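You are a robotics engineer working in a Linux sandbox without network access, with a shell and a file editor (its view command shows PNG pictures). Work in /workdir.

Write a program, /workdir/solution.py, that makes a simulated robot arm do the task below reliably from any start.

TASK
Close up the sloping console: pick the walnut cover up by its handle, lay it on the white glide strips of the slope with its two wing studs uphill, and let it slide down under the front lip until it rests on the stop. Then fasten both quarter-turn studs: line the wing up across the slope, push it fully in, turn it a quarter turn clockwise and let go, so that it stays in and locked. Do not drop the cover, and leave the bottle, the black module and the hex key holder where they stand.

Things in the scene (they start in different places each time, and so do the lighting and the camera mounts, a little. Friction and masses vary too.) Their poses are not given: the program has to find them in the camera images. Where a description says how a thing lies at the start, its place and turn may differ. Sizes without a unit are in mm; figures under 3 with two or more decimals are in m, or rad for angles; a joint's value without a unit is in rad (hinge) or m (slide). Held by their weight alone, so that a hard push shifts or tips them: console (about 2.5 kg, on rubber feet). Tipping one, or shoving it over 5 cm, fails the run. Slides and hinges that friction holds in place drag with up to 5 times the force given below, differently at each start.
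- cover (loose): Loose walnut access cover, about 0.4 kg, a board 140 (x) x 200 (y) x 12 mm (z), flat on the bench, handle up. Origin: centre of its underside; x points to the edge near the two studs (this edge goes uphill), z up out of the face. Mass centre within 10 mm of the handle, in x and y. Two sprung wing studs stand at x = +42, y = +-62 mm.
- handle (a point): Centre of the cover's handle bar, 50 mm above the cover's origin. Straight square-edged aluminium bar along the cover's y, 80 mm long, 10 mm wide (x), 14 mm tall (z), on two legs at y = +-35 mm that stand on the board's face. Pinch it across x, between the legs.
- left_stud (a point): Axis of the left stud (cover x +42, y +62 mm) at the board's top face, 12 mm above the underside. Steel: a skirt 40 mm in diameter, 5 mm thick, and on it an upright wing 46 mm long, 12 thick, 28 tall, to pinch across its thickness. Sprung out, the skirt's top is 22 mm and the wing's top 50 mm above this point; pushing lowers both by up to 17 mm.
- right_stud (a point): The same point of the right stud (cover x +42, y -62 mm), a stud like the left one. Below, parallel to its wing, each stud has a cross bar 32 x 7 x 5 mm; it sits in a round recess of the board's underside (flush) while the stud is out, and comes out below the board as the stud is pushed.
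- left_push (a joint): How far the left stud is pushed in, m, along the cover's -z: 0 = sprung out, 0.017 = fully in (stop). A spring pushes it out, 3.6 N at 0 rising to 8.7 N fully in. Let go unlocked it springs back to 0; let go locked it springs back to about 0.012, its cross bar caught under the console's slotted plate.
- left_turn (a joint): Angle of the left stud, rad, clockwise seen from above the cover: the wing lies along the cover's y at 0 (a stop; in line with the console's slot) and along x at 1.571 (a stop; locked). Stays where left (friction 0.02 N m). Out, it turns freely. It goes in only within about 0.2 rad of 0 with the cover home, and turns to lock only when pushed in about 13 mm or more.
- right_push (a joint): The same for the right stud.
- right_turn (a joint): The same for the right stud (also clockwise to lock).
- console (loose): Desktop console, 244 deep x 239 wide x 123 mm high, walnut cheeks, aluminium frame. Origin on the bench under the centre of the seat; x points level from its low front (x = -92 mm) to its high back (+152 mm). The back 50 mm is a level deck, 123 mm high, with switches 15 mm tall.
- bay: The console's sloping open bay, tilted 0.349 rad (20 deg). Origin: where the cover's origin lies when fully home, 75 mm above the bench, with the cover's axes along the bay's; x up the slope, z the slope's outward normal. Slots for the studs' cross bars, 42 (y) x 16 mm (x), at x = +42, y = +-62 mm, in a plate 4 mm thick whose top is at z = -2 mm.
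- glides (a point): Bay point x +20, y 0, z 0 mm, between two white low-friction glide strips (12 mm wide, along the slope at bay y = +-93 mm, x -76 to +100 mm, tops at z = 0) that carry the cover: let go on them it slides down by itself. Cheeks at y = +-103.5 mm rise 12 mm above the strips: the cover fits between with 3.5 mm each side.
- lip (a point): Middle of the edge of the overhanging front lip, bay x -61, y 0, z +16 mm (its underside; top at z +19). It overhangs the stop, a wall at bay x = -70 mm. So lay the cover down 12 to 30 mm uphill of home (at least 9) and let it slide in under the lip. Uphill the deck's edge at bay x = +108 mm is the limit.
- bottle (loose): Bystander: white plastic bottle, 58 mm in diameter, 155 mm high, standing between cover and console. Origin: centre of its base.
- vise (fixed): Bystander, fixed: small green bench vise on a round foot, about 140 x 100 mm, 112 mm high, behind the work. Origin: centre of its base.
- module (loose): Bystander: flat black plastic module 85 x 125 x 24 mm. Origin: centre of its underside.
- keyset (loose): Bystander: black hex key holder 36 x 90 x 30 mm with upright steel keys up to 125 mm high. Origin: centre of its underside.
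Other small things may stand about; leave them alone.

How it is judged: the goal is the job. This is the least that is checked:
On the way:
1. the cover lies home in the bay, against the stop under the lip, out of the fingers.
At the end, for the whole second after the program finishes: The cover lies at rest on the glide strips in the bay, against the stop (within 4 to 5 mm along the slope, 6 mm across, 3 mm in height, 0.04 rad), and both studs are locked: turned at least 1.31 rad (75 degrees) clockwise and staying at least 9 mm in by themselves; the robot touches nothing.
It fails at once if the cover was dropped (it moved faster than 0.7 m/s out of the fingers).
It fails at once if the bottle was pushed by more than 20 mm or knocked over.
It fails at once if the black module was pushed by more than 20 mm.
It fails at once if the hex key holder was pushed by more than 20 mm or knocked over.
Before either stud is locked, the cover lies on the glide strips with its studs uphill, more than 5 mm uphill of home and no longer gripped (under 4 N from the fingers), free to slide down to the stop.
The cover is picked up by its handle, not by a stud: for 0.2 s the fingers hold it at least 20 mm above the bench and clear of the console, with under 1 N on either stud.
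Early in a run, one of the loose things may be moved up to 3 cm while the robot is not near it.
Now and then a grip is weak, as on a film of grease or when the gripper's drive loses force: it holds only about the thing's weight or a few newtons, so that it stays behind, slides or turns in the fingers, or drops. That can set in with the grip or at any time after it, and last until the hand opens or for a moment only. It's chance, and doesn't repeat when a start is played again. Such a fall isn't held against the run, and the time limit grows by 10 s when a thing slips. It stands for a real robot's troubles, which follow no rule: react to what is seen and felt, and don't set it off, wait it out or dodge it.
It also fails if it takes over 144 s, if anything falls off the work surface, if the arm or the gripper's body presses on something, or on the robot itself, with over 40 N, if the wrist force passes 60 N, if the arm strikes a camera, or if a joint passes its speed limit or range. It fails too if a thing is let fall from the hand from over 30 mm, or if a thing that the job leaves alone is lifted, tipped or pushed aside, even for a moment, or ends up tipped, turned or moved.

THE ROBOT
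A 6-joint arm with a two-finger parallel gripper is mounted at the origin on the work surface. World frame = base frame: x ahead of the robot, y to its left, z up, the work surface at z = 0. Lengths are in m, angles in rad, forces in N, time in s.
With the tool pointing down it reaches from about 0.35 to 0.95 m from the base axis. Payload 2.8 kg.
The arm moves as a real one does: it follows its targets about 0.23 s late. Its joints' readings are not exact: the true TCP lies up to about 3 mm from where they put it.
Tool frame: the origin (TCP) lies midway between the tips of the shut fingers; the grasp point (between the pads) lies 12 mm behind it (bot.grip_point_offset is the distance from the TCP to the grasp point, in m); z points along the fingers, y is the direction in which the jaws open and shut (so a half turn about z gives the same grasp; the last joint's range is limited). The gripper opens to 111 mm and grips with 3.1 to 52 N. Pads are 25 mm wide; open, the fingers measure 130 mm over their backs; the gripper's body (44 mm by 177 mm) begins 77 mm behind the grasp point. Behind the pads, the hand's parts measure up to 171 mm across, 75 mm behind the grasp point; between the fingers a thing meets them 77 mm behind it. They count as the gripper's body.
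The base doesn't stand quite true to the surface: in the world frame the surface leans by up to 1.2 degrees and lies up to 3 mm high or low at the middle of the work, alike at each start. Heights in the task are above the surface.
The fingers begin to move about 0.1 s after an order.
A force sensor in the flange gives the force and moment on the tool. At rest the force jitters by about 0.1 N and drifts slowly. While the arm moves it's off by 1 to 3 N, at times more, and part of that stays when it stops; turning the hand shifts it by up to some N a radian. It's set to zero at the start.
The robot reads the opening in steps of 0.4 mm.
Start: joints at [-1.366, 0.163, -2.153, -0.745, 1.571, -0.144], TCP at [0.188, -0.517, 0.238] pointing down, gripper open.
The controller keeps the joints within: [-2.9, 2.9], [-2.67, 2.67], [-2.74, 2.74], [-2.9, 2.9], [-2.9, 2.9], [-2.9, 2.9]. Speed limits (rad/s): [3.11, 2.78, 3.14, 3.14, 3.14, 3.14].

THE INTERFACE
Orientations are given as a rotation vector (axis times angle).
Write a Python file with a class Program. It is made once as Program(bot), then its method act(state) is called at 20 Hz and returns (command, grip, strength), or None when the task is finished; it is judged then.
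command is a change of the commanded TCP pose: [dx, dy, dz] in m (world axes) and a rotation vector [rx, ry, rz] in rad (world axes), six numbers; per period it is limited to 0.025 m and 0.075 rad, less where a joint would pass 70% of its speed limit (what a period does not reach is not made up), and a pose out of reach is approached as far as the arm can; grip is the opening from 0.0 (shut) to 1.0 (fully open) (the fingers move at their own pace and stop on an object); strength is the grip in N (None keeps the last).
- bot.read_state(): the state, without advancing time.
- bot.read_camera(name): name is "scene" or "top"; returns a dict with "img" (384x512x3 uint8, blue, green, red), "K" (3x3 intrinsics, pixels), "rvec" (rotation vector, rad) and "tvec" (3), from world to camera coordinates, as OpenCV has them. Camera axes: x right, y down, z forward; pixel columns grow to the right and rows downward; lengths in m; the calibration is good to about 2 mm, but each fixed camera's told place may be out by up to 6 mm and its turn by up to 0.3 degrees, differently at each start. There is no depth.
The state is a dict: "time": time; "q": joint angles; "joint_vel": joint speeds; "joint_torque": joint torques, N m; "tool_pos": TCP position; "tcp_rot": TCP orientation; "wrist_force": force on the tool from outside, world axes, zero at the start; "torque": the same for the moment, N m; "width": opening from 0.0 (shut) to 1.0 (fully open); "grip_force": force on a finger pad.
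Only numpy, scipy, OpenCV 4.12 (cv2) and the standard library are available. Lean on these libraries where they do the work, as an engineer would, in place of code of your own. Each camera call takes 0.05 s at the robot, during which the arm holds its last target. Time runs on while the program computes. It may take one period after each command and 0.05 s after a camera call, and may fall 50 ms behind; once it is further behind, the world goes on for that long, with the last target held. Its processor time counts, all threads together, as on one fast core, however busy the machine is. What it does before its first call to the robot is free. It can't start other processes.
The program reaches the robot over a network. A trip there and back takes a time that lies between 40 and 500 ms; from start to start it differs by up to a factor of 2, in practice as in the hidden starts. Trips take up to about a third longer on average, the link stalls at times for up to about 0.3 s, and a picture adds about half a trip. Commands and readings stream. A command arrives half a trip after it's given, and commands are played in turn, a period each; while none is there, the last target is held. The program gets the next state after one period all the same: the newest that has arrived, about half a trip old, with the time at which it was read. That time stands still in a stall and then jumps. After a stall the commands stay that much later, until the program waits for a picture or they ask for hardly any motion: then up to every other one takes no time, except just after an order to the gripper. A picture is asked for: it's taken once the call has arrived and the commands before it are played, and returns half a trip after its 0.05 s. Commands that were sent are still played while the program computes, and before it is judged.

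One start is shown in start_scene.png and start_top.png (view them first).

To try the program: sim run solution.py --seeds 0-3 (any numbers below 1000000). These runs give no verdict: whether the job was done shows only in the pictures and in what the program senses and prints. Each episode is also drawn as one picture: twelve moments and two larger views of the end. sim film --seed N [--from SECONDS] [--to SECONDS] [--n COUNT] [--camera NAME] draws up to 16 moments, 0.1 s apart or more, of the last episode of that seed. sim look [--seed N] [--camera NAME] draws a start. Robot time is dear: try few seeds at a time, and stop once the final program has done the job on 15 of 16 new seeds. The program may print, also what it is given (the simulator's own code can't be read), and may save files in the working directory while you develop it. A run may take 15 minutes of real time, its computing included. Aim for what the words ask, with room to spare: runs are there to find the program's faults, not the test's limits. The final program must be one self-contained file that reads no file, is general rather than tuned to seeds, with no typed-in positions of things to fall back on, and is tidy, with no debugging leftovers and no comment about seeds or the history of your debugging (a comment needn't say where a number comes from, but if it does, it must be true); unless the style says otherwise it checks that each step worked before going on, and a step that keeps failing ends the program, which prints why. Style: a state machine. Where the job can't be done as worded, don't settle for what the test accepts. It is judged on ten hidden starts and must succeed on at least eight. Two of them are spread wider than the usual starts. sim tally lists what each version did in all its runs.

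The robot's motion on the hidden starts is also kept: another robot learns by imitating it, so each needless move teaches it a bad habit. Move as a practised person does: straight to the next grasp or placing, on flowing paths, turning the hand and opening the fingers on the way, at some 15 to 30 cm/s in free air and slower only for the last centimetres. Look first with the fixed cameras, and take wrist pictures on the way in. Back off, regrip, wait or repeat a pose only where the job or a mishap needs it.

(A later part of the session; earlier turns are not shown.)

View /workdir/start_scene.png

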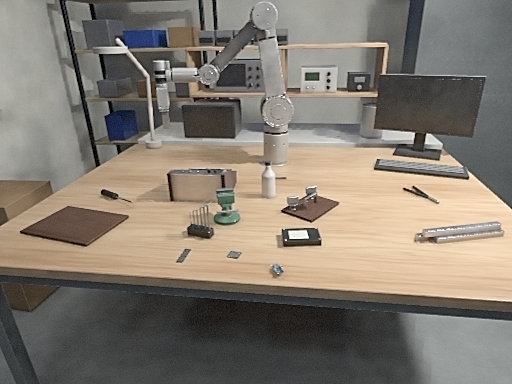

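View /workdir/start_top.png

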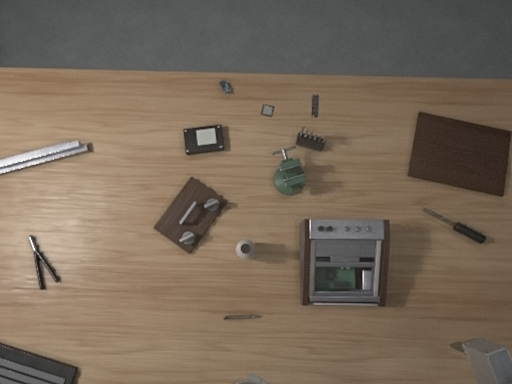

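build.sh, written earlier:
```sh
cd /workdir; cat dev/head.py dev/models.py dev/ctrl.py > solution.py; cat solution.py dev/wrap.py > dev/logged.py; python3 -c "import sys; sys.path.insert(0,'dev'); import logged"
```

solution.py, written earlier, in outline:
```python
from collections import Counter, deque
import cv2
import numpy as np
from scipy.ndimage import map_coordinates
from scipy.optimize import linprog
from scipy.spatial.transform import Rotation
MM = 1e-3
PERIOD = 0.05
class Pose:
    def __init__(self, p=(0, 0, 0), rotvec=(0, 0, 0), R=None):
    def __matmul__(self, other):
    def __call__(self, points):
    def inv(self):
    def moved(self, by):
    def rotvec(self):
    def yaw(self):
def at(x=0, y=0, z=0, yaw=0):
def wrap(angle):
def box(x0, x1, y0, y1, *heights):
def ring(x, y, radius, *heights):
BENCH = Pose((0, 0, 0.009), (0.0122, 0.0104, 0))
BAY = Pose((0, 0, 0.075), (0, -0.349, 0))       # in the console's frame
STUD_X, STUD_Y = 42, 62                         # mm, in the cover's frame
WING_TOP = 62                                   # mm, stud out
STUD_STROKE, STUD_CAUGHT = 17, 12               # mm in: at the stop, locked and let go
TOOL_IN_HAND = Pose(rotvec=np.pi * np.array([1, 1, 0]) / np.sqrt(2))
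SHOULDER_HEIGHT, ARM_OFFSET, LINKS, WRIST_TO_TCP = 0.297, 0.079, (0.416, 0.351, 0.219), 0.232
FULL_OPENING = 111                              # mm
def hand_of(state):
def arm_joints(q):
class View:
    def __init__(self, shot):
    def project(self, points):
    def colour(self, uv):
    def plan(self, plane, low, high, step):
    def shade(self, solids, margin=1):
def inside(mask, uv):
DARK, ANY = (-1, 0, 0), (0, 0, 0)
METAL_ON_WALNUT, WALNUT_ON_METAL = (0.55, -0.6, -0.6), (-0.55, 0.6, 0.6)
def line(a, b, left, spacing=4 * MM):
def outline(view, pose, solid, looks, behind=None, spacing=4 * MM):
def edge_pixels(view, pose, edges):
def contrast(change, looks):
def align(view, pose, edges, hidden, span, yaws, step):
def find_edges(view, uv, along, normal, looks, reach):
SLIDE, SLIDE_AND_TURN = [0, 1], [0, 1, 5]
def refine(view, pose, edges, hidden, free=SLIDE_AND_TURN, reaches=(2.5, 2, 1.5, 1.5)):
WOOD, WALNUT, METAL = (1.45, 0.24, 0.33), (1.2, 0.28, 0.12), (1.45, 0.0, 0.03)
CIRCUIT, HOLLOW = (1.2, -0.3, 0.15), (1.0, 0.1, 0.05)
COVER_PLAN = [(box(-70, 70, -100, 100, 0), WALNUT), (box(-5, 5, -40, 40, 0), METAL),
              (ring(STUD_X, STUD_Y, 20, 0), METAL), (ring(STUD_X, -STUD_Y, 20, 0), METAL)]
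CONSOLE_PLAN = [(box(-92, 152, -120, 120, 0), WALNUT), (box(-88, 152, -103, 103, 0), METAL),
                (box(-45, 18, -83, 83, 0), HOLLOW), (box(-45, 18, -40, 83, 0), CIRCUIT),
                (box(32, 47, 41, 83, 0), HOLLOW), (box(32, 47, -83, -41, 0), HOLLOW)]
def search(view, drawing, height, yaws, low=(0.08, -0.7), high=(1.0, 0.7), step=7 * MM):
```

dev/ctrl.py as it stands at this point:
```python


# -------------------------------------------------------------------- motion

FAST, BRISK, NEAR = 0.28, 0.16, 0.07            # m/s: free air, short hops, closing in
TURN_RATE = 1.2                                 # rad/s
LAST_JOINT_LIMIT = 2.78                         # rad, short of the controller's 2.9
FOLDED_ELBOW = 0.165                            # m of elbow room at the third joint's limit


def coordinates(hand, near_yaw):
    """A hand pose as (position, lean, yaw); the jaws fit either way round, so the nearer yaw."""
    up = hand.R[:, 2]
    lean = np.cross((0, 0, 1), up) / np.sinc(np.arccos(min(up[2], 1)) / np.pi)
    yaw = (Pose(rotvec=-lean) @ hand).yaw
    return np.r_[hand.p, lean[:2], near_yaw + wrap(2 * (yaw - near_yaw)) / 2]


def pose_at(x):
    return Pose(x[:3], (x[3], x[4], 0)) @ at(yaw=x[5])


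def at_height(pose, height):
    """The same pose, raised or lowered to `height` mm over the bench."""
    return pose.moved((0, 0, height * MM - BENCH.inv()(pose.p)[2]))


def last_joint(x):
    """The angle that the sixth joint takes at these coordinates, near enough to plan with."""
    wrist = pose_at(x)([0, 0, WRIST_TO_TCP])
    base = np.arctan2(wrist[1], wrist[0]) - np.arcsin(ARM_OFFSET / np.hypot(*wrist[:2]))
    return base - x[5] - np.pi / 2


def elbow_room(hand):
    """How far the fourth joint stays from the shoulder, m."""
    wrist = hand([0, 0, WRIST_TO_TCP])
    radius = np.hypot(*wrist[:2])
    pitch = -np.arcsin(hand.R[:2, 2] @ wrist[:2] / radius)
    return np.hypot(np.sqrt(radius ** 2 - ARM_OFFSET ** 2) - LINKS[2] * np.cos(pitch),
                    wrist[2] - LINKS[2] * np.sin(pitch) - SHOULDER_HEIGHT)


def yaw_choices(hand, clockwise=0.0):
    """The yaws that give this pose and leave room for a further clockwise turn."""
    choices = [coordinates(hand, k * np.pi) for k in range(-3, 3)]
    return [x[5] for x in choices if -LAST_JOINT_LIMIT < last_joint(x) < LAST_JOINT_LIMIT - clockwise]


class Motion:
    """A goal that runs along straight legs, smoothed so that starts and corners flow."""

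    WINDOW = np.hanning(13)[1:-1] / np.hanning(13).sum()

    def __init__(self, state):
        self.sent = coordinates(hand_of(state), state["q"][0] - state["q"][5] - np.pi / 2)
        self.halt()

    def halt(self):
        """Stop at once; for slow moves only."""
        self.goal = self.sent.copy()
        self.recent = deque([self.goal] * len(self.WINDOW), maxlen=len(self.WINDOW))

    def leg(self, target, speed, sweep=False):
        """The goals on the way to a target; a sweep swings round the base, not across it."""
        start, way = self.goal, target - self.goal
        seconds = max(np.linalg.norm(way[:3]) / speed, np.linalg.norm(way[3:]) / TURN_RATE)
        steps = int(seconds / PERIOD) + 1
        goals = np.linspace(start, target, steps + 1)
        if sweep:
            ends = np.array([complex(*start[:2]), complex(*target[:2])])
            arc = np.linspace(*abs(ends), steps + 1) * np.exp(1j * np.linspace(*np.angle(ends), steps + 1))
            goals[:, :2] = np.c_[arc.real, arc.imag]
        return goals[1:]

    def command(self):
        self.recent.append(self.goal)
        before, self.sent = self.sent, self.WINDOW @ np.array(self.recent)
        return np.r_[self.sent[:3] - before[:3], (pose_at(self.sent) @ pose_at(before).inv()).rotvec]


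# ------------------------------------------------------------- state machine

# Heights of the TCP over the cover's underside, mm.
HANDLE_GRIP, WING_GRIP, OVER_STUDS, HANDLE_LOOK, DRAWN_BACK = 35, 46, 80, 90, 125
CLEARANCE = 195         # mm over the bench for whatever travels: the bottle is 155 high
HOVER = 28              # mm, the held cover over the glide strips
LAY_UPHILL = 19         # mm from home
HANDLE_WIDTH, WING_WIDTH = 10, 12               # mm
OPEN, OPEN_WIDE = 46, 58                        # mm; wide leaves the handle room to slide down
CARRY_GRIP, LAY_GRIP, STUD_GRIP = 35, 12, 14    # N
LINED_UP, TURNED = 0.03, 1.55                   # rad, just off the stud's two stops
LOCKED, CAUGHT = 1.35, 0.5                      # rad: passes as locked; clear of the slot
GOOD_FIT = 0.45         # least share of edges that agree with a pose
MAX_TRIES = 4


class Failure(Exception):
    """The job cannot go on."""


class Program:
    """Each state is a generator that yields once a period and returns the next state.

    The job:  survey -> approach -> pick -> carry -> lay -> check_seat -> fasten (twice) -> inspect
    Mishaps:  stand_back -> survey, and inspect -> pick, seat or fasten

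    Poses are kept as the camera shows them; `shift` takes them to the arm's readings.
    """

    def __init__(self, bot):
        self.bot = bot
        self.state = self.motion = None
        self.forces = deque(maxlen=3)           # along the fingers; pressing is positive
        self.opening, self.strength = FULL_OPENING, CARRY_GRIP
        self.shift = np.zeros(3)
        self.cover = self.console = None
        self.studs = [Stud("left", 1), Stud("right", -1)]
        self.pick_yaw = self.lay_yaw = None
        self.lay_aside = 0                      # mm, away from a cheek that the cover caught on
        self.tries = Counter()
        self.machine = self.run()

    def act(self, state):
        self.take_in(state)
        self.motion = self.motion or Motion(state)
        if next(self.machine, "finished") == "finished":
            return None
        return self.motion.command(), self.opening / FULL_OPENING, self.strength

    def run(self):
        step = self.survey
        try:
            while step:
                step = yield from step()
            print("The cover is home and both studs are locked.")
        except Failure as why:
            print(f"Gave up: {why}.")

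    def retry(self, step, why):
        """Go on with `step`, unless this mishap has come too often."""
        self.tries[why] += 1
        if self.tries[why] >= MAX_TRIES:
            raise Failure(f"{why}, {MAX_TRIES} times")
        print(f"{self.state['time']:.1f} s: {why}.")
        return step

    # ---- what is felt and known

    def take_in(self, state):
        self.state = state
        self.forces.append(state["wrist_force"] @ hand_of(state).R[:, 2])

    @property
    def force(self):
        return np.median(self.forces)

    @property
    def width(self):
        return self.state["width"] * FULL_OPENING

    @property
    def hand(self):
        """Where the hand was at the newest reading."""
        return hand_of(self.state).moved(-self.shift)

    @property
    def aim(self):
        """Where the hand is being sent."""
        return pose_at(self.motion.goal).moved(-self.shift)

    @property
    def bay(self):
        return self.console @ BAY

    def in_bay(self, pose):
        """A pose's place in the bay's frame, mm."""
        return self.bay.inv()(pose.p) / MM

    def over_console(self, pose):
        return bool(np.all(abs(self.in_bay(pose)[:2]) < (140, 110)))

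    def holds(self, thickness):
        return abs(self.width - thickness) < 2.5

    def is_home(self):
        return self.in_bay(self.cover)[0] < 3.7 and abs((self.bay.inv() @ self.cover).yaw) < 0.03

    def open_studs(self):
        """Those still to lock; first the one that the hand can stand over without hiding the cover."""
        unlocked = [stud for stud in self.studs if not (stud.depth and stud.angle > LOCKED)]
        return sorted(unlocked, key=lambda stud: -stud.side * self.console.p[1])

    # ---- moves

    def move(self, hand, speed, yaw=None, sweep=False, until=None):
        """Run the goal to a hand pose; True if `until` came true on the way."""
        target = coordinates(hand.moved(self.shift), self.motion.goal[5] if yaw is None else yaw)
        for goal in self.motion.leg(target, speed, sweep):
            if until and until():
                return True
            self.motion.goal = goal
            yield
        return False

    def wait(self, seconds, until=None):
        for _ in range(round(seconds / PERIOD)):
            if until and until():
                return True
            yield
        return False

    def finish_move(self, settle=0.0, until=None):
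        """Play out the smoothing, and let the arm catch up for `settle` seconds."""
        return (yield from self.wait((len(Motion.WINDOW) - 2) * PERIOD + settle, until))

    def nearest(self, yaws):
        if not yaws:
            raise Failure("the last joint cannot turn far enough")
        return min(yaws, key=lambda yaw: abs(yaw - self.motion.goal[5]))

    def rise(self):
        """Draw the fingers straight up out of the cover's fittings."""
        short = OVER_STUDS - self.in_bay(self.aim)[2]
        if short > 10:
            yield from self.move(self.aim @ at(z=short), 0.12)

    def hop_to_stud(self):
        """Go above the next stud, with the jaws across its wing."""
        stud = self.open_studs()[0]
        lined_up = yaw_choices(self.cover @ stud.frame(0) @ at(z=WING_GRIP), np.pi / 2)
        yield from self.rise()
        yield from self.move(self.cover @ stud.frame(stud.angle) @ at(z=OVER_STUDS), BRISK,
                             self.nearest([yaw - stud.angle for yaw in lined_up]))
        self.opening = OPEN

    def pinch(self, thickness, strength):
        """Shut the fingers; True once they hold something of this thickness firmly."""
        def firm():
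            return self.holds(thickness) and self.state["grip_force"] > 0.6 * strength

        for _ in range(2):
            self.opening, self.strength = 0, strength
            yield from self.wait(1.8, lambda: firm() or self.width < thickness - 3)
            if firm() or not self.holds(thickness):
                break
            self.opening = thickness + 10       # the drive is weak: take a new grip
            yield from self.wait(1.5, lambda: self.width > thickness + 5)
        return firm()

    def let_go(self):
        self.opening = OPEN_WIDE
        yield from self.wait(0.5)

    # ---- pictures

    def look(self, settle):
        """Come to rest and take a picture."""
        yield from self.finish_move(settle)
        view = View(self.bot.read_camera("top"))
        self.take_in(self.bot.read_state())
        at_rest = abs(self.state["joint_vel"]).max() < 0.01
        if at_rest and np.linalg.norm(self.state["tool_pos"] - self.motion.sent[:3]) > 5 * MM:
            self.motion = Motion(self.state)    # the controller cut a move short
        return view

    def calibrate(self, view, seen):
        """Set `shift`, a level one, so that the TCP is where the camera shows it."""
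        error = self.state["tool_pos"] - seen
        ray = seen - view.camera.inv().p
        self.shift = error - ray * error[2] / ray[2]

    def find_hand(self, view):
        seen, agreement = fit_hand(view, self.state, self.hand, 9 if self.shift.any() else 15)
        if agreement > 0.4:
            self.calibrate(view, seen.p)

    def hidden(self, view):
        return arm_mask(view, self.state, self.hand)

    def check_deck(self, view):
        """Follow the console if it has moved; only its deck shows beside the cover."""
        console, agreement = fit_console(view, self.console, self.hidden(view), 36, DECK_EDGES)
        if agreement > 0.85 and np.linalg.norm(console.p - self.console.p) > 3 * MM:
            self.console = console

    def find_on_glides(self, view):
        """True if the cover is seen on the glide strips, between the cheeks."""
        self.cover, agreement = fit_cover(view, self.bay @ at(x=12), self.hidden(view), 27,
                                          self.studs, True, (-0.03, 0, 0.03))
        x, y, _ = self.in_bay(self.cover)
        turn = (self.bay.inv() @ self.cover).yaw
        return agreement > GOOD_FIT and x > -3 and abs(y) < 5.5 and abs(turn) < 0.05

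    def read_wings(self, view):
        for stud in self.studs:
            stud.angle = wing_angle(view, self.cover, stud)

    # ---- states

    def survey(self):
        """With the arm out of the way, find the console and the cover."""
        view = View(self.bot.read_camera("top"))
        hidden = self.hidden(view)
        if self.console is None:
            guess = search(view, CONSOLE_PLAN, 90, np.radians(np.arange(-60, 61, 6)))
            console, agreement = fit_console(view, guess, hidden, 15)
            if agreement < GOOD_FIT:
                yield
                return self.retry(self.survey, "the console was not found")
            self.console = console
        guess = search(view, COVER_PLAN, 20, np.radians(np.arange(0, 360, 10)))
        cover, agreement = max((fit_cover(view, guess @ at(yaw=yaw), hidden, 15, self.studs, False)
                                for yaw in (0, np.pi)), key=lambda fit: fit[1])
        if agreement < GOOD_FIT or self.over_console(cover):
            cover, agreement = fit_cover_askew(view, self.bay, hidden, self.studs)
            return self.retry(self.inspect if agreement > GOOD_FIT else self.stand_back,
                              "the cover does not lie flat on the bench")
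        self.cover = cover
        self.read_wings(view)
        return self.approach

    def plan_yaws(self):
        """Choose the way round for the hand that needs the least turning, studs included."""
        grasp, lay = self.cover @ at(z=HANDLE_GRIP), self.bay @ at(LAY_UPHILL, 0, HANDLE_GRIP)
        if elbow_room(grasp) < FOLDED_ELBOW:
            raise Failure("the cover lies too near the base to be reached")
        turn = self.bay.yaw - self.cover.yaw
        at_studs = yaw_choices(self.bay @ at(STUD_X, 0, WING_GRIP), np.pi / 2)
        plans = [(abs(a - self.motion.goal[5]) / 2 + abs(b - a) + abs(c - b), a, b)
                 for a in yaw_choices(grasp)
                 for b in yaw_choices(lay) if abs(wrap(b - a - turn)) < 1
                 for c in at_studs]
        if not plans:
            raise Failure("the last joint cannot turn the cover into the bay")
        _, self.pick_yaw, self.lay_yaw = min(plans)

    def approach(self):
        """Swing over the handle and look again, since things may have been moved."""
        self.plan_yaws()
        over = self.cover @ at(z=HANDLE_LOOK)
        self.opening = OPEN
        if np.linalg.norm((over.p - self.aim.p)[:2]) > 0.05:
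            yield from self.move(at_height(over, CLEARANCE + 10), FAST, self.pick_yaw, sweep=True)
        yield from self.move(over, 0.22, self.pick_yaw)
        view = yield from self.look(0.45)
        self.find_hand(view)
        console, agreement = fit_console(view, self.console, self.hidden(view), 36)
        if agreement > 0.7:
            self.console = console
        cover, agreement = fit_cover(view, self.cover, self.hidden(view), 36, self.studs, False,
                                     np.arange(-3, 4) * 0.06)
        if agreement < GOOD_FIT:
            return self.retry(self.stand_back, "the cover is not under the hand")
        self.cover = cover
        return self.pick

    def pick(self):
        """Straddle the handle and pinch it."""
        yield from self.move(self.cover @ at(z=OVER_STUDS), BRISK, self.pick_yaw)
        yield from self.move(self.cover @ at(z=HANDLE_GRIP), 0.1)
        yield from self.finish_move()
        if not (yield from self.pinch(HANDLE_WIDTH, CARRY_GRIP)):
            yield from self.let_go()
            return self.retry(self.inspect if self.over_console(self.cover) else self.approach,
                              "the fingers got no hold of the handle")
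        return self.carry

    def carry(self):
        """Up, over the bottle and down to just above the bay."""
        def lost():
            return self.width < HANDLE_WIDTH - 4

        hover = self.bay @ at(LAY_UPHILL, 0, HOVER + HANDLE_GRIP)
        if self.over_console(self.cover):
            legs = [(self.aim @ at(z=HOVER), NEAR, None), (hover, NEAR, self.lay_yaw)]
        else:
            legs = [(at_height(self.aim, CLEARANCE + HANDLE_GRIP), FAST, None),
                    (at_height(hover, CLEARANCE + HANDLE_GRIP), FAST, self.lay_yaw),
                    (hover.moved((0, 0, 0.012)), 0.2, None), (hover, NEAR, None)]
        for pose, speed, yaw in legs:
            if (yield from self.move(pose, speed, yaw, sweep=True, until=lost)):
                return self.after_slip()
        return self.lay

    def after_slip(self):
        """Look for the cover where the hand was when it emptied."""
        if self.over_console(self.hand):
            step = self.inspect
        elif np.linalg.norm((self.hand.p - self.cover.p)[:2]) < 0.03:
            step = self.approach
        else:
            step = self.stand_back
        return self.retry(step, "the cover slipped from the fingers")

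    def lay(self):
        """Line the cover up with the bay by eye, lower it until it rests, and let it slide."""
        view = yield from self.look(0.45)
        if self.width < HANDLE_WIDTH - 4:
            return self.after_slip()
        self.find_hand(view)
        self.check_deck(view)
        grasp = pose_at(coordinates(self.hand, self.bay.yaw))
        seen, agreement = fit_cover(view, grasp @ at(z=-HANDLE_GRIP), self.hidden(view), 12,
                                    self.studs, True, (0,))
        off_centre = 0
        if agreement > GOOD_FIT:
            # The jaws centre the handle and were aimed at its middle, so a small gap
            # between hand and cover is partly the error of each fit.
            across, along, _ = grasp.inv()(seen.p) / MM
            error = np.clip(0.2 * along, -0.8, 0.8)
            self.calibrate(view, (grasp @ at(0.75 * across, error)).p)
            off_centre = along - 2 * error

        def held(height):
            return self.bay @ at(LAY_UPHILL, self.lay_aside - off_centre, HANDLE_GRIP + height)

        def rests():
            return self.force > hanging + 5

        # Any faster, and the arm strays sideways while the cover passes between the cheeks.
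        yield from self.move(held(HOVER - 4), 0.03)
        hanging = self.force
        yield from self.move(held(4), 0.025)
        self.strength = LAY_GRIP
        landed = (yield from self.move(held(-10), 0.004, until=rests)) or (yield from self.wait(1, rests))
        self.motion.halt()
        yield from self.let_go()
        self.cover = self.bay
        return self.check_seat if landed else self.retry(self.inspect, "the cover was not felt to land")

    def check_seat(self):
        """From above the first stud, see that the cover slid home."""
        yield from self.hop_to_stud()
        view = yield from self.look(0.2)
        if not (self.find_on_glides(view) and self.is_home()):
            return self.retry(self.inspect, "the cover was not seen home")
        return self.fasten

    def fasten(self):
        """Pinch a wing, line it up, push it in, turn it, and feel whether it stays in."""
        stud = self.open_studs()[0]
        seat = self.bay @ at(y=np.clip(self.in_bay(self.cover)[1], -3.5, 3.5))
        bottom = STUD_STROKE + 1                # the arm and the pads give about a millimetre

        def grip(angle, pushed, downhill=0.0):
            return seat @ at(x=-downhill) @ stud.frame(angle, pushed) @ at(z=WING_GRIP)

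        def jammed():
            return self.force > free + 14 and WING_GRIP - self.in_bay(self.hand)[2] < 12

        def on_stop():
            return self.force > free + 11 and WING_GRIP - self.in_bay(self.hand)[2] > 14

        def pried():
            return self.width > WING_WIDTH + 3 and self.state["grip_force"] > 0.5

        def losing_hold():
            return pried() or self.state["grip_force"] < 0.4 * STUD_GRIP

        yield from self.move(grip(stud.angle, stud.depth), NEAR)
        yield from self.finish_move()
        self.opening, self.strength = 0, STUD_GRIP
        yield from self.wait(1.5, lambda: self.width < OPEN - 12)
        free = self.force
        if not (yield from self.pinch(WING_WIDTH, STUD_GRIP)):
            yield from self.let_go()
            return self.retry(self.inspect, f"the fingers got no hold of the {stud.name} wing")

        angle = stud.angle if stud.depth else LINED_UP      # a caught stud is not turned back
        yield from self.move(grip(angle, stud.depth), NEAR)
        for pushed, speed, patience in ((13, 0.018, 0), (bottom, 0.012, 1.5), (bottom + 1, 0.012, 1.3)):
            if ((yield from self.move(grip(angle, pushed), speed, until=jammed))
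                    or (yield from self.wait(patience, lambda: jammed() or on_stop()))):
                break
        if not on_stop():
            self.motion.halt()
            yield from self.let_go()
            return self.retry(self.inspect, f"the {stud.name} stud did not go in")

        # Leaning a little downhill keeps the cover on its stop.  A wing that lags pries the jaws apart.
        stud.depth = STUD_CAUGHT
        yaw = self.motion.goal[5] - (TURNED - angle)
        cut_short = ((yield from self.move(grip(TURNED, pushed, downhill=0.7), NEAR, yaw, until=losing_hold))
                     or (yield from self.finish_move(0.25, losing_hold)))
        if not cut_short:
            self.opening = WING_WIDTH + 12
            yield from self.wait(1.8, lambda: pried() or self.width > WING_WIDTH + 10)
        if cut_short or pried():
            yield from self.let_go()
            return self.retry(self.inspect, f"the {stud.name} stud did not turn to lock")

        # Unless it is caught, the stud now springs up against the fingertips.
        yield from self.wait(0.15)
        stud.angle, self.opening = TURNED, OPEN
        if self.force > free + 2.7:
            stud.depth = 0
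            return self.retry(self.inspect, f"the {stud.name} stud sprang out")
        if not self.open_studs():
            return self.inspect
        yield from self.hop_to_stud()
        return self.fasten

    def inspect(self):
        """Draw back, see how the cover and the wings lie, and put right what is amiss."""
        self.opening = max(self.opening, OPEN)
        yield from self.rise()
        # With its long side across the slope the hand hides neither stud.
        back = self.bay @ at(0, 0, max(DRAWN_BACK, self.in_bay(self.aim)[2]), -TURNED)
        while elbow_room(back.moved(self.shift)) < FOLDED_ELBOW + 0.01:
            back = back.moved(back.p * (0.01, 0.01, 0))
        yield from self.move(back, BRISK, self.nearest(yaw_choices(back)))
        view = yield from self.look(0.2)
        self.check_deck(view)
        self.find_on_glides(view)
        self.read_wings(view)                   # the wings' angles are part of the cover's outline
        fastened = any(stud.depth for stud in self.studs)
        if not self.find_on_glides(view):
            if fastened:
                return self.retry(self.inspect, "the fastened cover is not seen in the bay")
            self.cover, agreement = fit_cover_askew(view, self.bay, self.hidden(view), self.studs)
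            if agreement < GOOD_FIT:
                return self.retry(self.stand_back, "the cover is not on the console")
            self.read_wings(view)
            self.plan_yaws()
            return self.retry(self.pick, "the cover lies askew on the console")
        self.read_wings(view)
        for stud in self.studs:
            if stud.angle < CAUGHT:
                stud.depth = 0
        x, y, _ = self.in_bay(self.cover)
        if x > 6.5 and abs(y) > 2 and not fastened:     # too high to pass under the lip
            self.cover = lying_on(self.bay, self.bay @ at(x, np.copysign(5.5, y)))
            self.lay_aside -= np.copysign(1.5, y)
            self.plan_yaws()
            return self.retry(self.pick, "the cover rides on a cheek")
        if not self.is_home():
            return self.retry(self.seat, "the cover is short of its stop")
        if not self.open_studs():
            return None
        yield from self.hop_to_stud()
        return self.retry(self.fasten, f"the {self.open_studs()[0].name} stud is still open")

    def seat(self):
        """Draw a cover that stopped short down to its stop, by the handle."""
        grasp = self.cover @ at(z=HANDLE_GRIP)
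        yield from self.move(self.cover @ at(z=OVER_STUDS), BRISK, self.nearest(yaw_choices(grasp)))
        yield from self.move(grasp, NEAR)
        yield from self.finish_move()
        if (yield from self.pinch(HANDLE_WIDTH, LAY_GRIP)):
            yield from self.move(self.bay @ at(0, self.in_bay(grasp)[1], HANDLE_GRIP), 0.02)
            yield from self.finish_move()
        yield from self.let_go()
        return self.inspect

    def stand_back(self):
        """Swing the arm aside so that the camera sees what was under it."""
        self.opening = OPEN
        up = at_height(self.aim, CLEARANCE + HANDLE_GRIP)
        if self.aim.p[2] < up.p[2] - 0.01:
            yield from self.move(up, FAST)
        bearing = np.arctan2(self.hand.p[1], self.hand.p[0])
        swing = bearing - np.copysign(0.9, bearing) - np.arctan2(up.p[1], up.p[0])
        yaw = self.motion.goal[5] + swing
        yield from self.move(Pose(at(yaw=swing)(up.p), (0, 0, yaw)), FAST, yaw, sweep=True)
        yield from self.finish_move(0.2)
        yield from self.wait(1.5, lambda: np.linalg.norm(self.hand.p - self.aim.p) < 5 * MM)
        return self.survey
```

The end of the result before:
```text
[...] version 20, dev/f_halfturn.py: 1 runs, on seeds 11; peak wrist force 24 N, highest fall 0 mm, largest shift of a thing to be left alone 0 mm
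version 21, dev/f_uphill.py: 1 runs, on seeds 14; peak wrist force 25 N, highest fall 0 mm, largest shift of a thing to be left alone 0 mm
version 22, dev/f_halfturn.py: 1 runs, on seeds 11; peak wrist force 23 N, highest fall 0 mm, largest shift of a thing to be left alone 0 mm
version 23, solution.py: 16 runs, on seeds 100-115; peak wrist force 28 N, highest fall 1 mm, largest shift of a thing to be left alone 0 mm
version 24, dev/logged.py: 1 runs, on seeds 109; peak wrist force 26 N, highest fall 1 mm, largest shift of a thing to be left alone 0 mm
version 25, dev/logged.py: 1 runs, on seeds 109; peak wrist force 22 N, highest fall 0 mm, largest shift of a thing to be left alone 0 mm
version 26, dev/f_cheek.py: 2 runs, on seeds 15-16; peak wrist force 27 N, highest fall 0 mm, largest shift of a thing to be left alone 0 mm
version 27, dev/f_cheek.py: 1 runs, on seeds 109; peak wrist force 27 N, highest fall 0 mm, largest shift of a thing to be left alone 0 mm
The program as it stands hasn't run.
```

```bash
cd /workdir && cat dev/ed.py dev/wrap.py dev/faults.py dev/plot.py; ls -t data | head
```

```text
class Ed:
    def __init__(s,f): s.f=f; s.t=open(f).read()
    def rep(s,a,b):
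        assert s.t.count(a)==1,(s.t.count(a),a)
        s.t=s.t.replace(a,b); open(s.f,'w').write(s.t)


import pickle as _pk, time as _t, sys as _sys
np.set_printoptions(suppress=True,precision=1,floatmode='fixed',linewidth=200)
_P=Program; _fc,_fk,_fh=fit_cover,fit_console,fit_hand; _me=[None]
def _rel(a,b):
    d=a.inv()@b; return np.r_[d.p[:2]*1e3,np.degrees(wrap(2*d.yaw)/2)]
def fit_cover(v,g,*a,**k):
    r=_fc(v,g,*a,**k); print('   cover',_rel(g,r[0]),'%.2f'%r[1],end=''); _me[0].fits.append(('cover',len(_me[0].shots)-1,r[0].p,r[0].R,r[1])); return r
def fit_console(v,g,*a,**k):
    r=_fk(v,g,*a,**k); print('   console',_rel(g,r[0]),'%.2f'%r[1],end=''); _me[0].fits.append(('console',len(_me[0].shots)-1,r[0].p,r[0].R,r[1])); return r
def fit_hand(v,s,g,*a,**k):
    r=_fh(v,s,g,*a,**k); print('   hand',(r[0].p-g.p)*1e3,'%.2f'%r[1],end=''); return r
class _Bot:
    def __init__(s,b,p): s.b=b; s.p=p
    def read_state(s): return s.b.read_state()
    def read_camera(s,n):
        r=s.b.read_camera(n); s.p.shots.append((n,s.p.phase,r,s.b.read_state())); return r
class Program(_P):
    def __init__(s,bot):
        _me[0]=s; s.shots=[]; s.log=[]; s.fits=[]; s.phase=''; s.file='/workdir/data/r%d.pkl'%_t.time_ns(); print(s.file,end='')
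        for n in STATES: setattr(s,n,s._w(n,getattr(s,n)))
        super().__init__(_Bot(bot,s))
    def _w(s,n,f):
        def g():
            s.phase=n; print('\n%5.1f %s'%(s.state['time'],n),end=' '); r=yield from f()
            if n=='inspect': print(' wings %.2f %.2f'%tuple(x.angle for x in s.studs),end=' ')
            return r
        return g
    def act(s,st):
        r=super().act(st)
        z=s.bay.inv()(s.hand.p)*1e3 if s.console is not None else np.zeros(3)
        s.log.append((s.phase,st,s.motion.sent.copy(),s.opening,s.strength,s.forces[-1],z))
        if r is None: _pk.dump((s.log,s.shots,s.fits),open(s.file,'wb'))
        return r
STATES='survey approach stand_back pick carry lay check_seat fasten inspect seat'.split()


_L=Program
class Program(_L):
    done=False
    def move(s,hand,speed,yaw=None,sweep=False,until=None):
        if not s.done:
            if FAULT=='cheek' and s.phase=='lay': hand=hand@at(y=2*np.sign(s.console.p[1]))
            if FAULT=='skew' and s.phase=='lay': hand=hand@at(x=8,y=-25,z=10,yaw=.2)
            if FAULT=='jam' and s.phase=='fasten' and s.opening==0 and not until is None and speed<.02 or FAULT=='jam' and s.phase=='fasten' and s.opening==0 and until is None: hand=hand@at(yaw=-.6)
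            if FAULT=='halfturn' and s.phase=='fasten' and yaw is not None and until: hand=hand@at(yaw=.7); yaw+=.7
            if FAULT=='noturn' and s.phase=='fasten' and yaw is not None and until: hand=hand@at(yaw=1.5); yaw+=1.5
            if FAULT=='uphill' and s.phase=='fasten' and yaw is not None and until: hand=hand.moved(s.bay.R[:,0]*.0065)
        return (yield from super().move(hand,speed,yaw,sweep,until))
    def is_home(s):
        if FAULT=='uphill' and s.phase=='inspect' and not s.tries: return False
        return super().is_home()
    def act(s,st):
        r=super().act(st)
        if s.phase in('inspect','stand_back') or s.tries: s.done=True
        if r and not s.done:
            if FAULT=='weak' and s.phase=='fasten' and s.opening==0 and s.in_bay(s.aim)[2]<45: return r[0],r[1],3.1
            if FAULT=='weakturn' and s.phase=='fasten' and s.opening==0 and any(x.depth for x in s.studs): return r[0],r[1],3.1
            if FAULT=='drop' and s.phase=='carry' and np.linalg.norm((s.aim.p-s.cover.p)[:2])>.08:
                s.n=getattr(s,'n',0)+1
                if s.n<8: return r[0],.3,r[2]
        return r
import pickle,sys,glob,numpy as np,cv2
sys.path.insert(0,'.')
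from solution import *
fs=[glob.glob('data/r*%s.pkl'%a)[0] for a in sys.argv[1:]]
rows=[];pr=[]
for f in fs:
    log,shots,fits=pickle.load(open(f,'rb'))
    i0=[i for i,l in enumerate(log) if l[0] in('lay',)]; L=log[(i0[0] if i0 and len(fs)>1 else 0):]
    t=np.array([l[1]['time'] for l in L]);H=1000//max(2,len(fs))*1+100;im=np.full((H,1900,3),255,np.uint8)
    X=lambda t_:((t_-t[0])/(t[-1]-t[0])*1880+10)
    Y=lambda y:H-(np.array(y)+20)/110*H
    for y in range(-20,90,10): cv2.line(im,(0,int(Y(y))),(1900,int(Y(y))),(220,220,220)); cv2.putText(im,str(y),(0,int(Y(y))),0,.4,0)
    for s in range(int(t[0])+1,int(t[-1])+1): cv2.line(im,(int(X(s)),0),(int(X(s)),H),(235,235,235)); cv2.putText(im,str(s),(int(X(s)),12),0,.4,0)
    F=np.array([l[1]['wrist_force'] for l in L]);R=hand_of(L[-1][1]).R
    y=np.cross(R[:,2],[1,0,0]);x=np.cross(y,R[:,2])
    for v,c in(([l[6][2] for l in L],(0,0,0)),([l[5] for l in L],(0,0,255)),([l[1]['width']*111 for l in L],(0,160,0)),([l[1]['grip_force'] for l in L],(200,0,200)),([l[1]['q'][5]*10+50 for l in L],(150,150,150)),(F@x,(255,0,0)),(F@y,(200,200,0))):
        cv2.polylines(im,[np.c_[X(t),Y(v)].astype(np.int32)],False,c,1,cv2.LINE_AA)
    rows.append(im);o=[]
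    for k,(n,ph,s,st) in enumerate(shots):
        c=[x for x in fits if x[0]=='cover' and x[1]==k]
        if ph in('survey','approach') or not c or n!='top': continue
        v=View(s);p=Pose(c[-1][2],R=c[-1][3]);c0=v.project(p([.03,0,0])).astype(int)-55
        m=cv2.resize(cv2.getRectSubPix(s['img'],(110,110),tuple(map(float,c0+54.5))),None,fx=5,fy=5,interpolation=cv2.INTER_CUBIC)
        for q in(box(-70,70,-100,100,12),box(-5,5,-40,40,57)):
            for a in v.project(p(q)): cv2.circle(m,tuple(((a-c0+.5)*5).astype(int)),1,(0,255,0))
        o.append(m)
    pr.append(np.hstack((o+[np.zeros((550,550,3),np.uint8)]*4)[:4]))
cv2.imwrite('dev/z.png',np.vstack(rows));cv2.imwrite('dev/z2.png',np.vstack(pr))
r1799220315949569061.pkl
r1799220204634188322.pkl
r1799220204552554214.pkl
r1799220204308042709.pkl
r1799220006567746074.pkl
r1799219712614952923.pkl
r1799219712601541933.pkl
r1799219577988167780.pkl
r1799219577919578651.pkl
r1799219577905806321.pkl
```

```bash
cd /workdir && cat > /tmp/e.py <<'E'
import sys; sys.path.insert(0,'dev')
from ed import Ed
e=Ed('dev/ctrl.py')
e.rep('''        yield from self.move(held(HOVER - 4), 0.03)
        hanging = self.force
        yield from self.move(held(4), 0.025)
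''','''        yield from self.move(held(CHEEK_HEIGHT + 6), 0.03)
        hanging = self.force
        yield from self.move(held(4), 0.012)
''')
e.rep('''HOVER = 28              # mm, the held cover over the glide strips
''','''HOVER, CHEEK_HEIGHT = 28, 12                    # mm over the glide strips: held cover, cheeks
''')
e.rep('''            self.read_wings(view)
            self.plan_yaws()
            return self.retry(self.pick, "the cover lies askew on the console")
''','''            self.read_wings(view)
            return self.lay_again()
''')
e.rep('''            self.lay_aside -= np.copysign(1.5, y)
            self.plan_yaws()
            return self.retry(self.pick, "the cover rides on a cheek")
''','''            return self.lay_again()
''')
e.rep('''    def seat(self):
''','''    def lay_again(self):
        """Pick the cover off the console; if it only just caught a cheek, lay it further from that."""
        y = self.in_bay(self.cover)[1]
        if 2 < abs(y) < 10:
            self.lay_aside -= np.copysign(1.5, y)
        self.plan_yaws()
        return self.retry(self.pick, "the cover lies askew on the console")

    def seat(self):
''')
E
python3 /tmp/e.py && sh dev/build.sh && sim run dev/logged.py --seeds 109
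```

```text
seed 109: ran (39.37 s, 0.71 s of it while the program computed)
  peaks (forces smoothed over 0.04 s; joint_speed as a share of its limit): {'wrist_N': 22.05, 'joint_speed': 0.37}
  printed:
    /workdir/data/r1799220719671096145.pkl
      0.0 survey    console [-1.4 -5.1  1.2] 0.87   cover [-0.6 -3.1  3.6] 0.86   cover [0.6 3.3 3.6] 0.63
      0.0 approach    hand [-0.6 -8.2 -0.1] 0.74   console [27.1  9.6 -0.0] 0.86   cover [-0.1  0.1 -0.2] 0.92
      6.0 pick 
      8.2 carry 
     11.7 lay    hand [-1.8 -2.7 -0.6] 0.83   console [0.1 0.5 0.2] 0.84   cover [-0.7  2.7  0.0] 0.90
     17.3 check_seat    cover [-11.2  -1.7   0.3] 0.81
     19.5 fasten 
     28.4 fasten 
     35.5 inspect    console [ 0.1 -0.2  0.2] 0.84   cover [-10.8  -2.6   0.1] 0.81   cover [-10.8  -2.5   0.1] 0.80 wings 1.50 1.55 The cover is home and both studs are locked.
seed 109 drawn, picture: /workdir/pics/film_92_109.png
1 run
```

```bash
cd /workdir && cat > /tmp/t.py <<'E'
import pickle,sys,glob,numpy as np
sys.path.insert(0,'.')
from solution import *
np.set_printoptions(suppress=True,precision=1)
log,_,_=pickle.load(open(sorted(glob.glob('data/r*.pkl'))[-1],'rb'))
for l in [l for l in log if l[0]=='lay'][::3]: print('%.2f'%l[1]['time'],l[6],'%.1f'%l[5])
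E
python3 /tmp/t.py
```

```text
11.70 [ 83.1 127.3 136.4] -4.3
11.82 [ 75.3  90.5 138.8] -5.2
12.02 [ 61.   40.3 140. ] -5.2
12.17 [ 50.9  16.1 130.9] -4.0
12.20 [ 49.4  12.6 127.5] -4.3
12.44 [35.6  3.3 92.4] -5.2
12.60 [17.5 -2.5 64.6] -5.2
13.51 [17.4 -2.5 64.4] -5.0
13.67 [17.3 -2.5 64.3] -5.1
13.80 [17.3 -2.5 64.3] -4.8
13.96 [17.3 -2.5 64.3] -4.8
14.11 [17.2 -2.5 63.9] -4.9
14.26 [16.3 -2.4 62.1] -5.3
14.35 [15.3 -2.2 59.9] -4.8
14.55 [15.3 -3.5 55.4] -4.1
14.68 [17.  -3.6 53.4] -4.9
14.85 [18.7 -2.3 51.1] -4.7
14.99 [19.2 -2.  49.5] -4.8
15.13 [19.3 -2.  47.8] -4.7
15.31 [19.3 -2.  45.7] -4.9
15.45 [19.4 -2.  44. ] -4.9
15.61 [19.4 -2.  42.2] -4.6
15.72 [19.3 -2.1 40.9] -4.8
15.82 [19.2 -2.1 40. ] -4.8
16.06 [19.3 -2.1 38.7] -5.3
16.22 [19.4 -2.1 38.1] -5.7
16.35 [19.4 -2.  37.6] -5.7
16.51 [19.4 -2.  37. ] -4.6
16.65 [19.6 -2.2 36.7] -0.9
16.79 [20.1 -2.5 36.6] 5.6
16.96 [20.5 -2.9 36.6] 11.8
17.06 [20.8 -3.1 36.6] 15.0
```

```bash
cd /workdir && md5sum solution.py && sim run solution.py --seeds 200-207
```

```text
6d2a1d408319a09b27b4739388b4279c  solution.py
seed 200: ran (44.11 s, 0.66 s of it while the program computed)
  peaks (forces smoothed over 0.04 s; joint_speed as a share of its limit): {'wrist_N': 26.18, 'joint_speed': 0.46}
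  printed:
    The cover is home and both studs are locked.
seed 201: ran (38.65 s, 0.66 s of it while the program computed)
  peaks (forces smoothed over 0.04 s; joint_speed as a share of its limit): {'wrist_N': 25.8, 'joint_speed': 0.39}
  printed:
    The cover is home and both studs are locked.
seed 202: ran (38.26 s, 0.66 s of it while the program computed)
  peaks (forces smoothed over 0.04 s; joint_speed as a share of its limit): {'wrist_N': 24.65, 'joint_speed': 0.44}
  printed:
    The cover is home and both studs are locked.
seed 203: ran (39.23 s, 0.67 s of it while the program computed)
  peaks (forces smoothed over 0.04 s; joint_speed as a share of its limit): {'wrist_N': 22.86, 'joint_speed': 0.5}
  printed:
    The cover is home and both studs are locked.
seed 204: ran (39.02 s, 0.68 s of it while the program computed)
  peaks (forces smoothed over 0.04 s; joint_speed as a share of its limit): {'wrist_N': 25.22, 'joint_speed': 0.44}
  printed:
    The cover is home and both studs are locked.
seed 205: ran (41.58 s, 0.67 s of it while the program computed)
  peaks (forces smoothed over 0.04 s; joint_speed as a share of its limit): {'wrist_N': 24.93, 'joint_speed': 0.42}
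  printed:
    The cover is home and both studs are locked.
seed 206: ran (39.63 s, 0.63 s of it while the program computed)
  peaks (forces smoothed over 0.04 s; joint_speed as a share of its limit): {'wrist_N': 26.72, 'joint_speed': 0.39}
  printed:
    The cover is home and both studs are locked.
seed 207: ran (62.17 s, 0.97 s of it while the program computed)
  peaks (forces smoothed over 0.04 s; joint_speed as a share of its limit): {'wrist_N': 21.83, 'joint_speed': 0.41}
  printed:
    36.1 s: the right stud is still open.
    44.1 s: the right stud is still open.
    52.3 s: the right stud is still open.
    Gave up: the right stud is still open, 4 times.
seed 200 drawn, picture: /workdir/pics/film_100_200.png
seed 201 drawn, picture: /workdir/pics/film_100_201.png
seed 202 drawn, picture: /workdir/pics/film_100_202.png
seed 203 drawn, picture: /workdir/pics/film_100_203.png
seed 204 drawn, picture: /workdir/pics/film_100_204.png
seed 205 drawn, picture: /workdir/pics/film_100_205.png
seed 206 drawn, picture: /workdir/pics/film_100_206.png
seed 207 drawn, picture: /workdir/pics/film_100_207.png
8 run
```

View /workdir/pics/film_100_207.png

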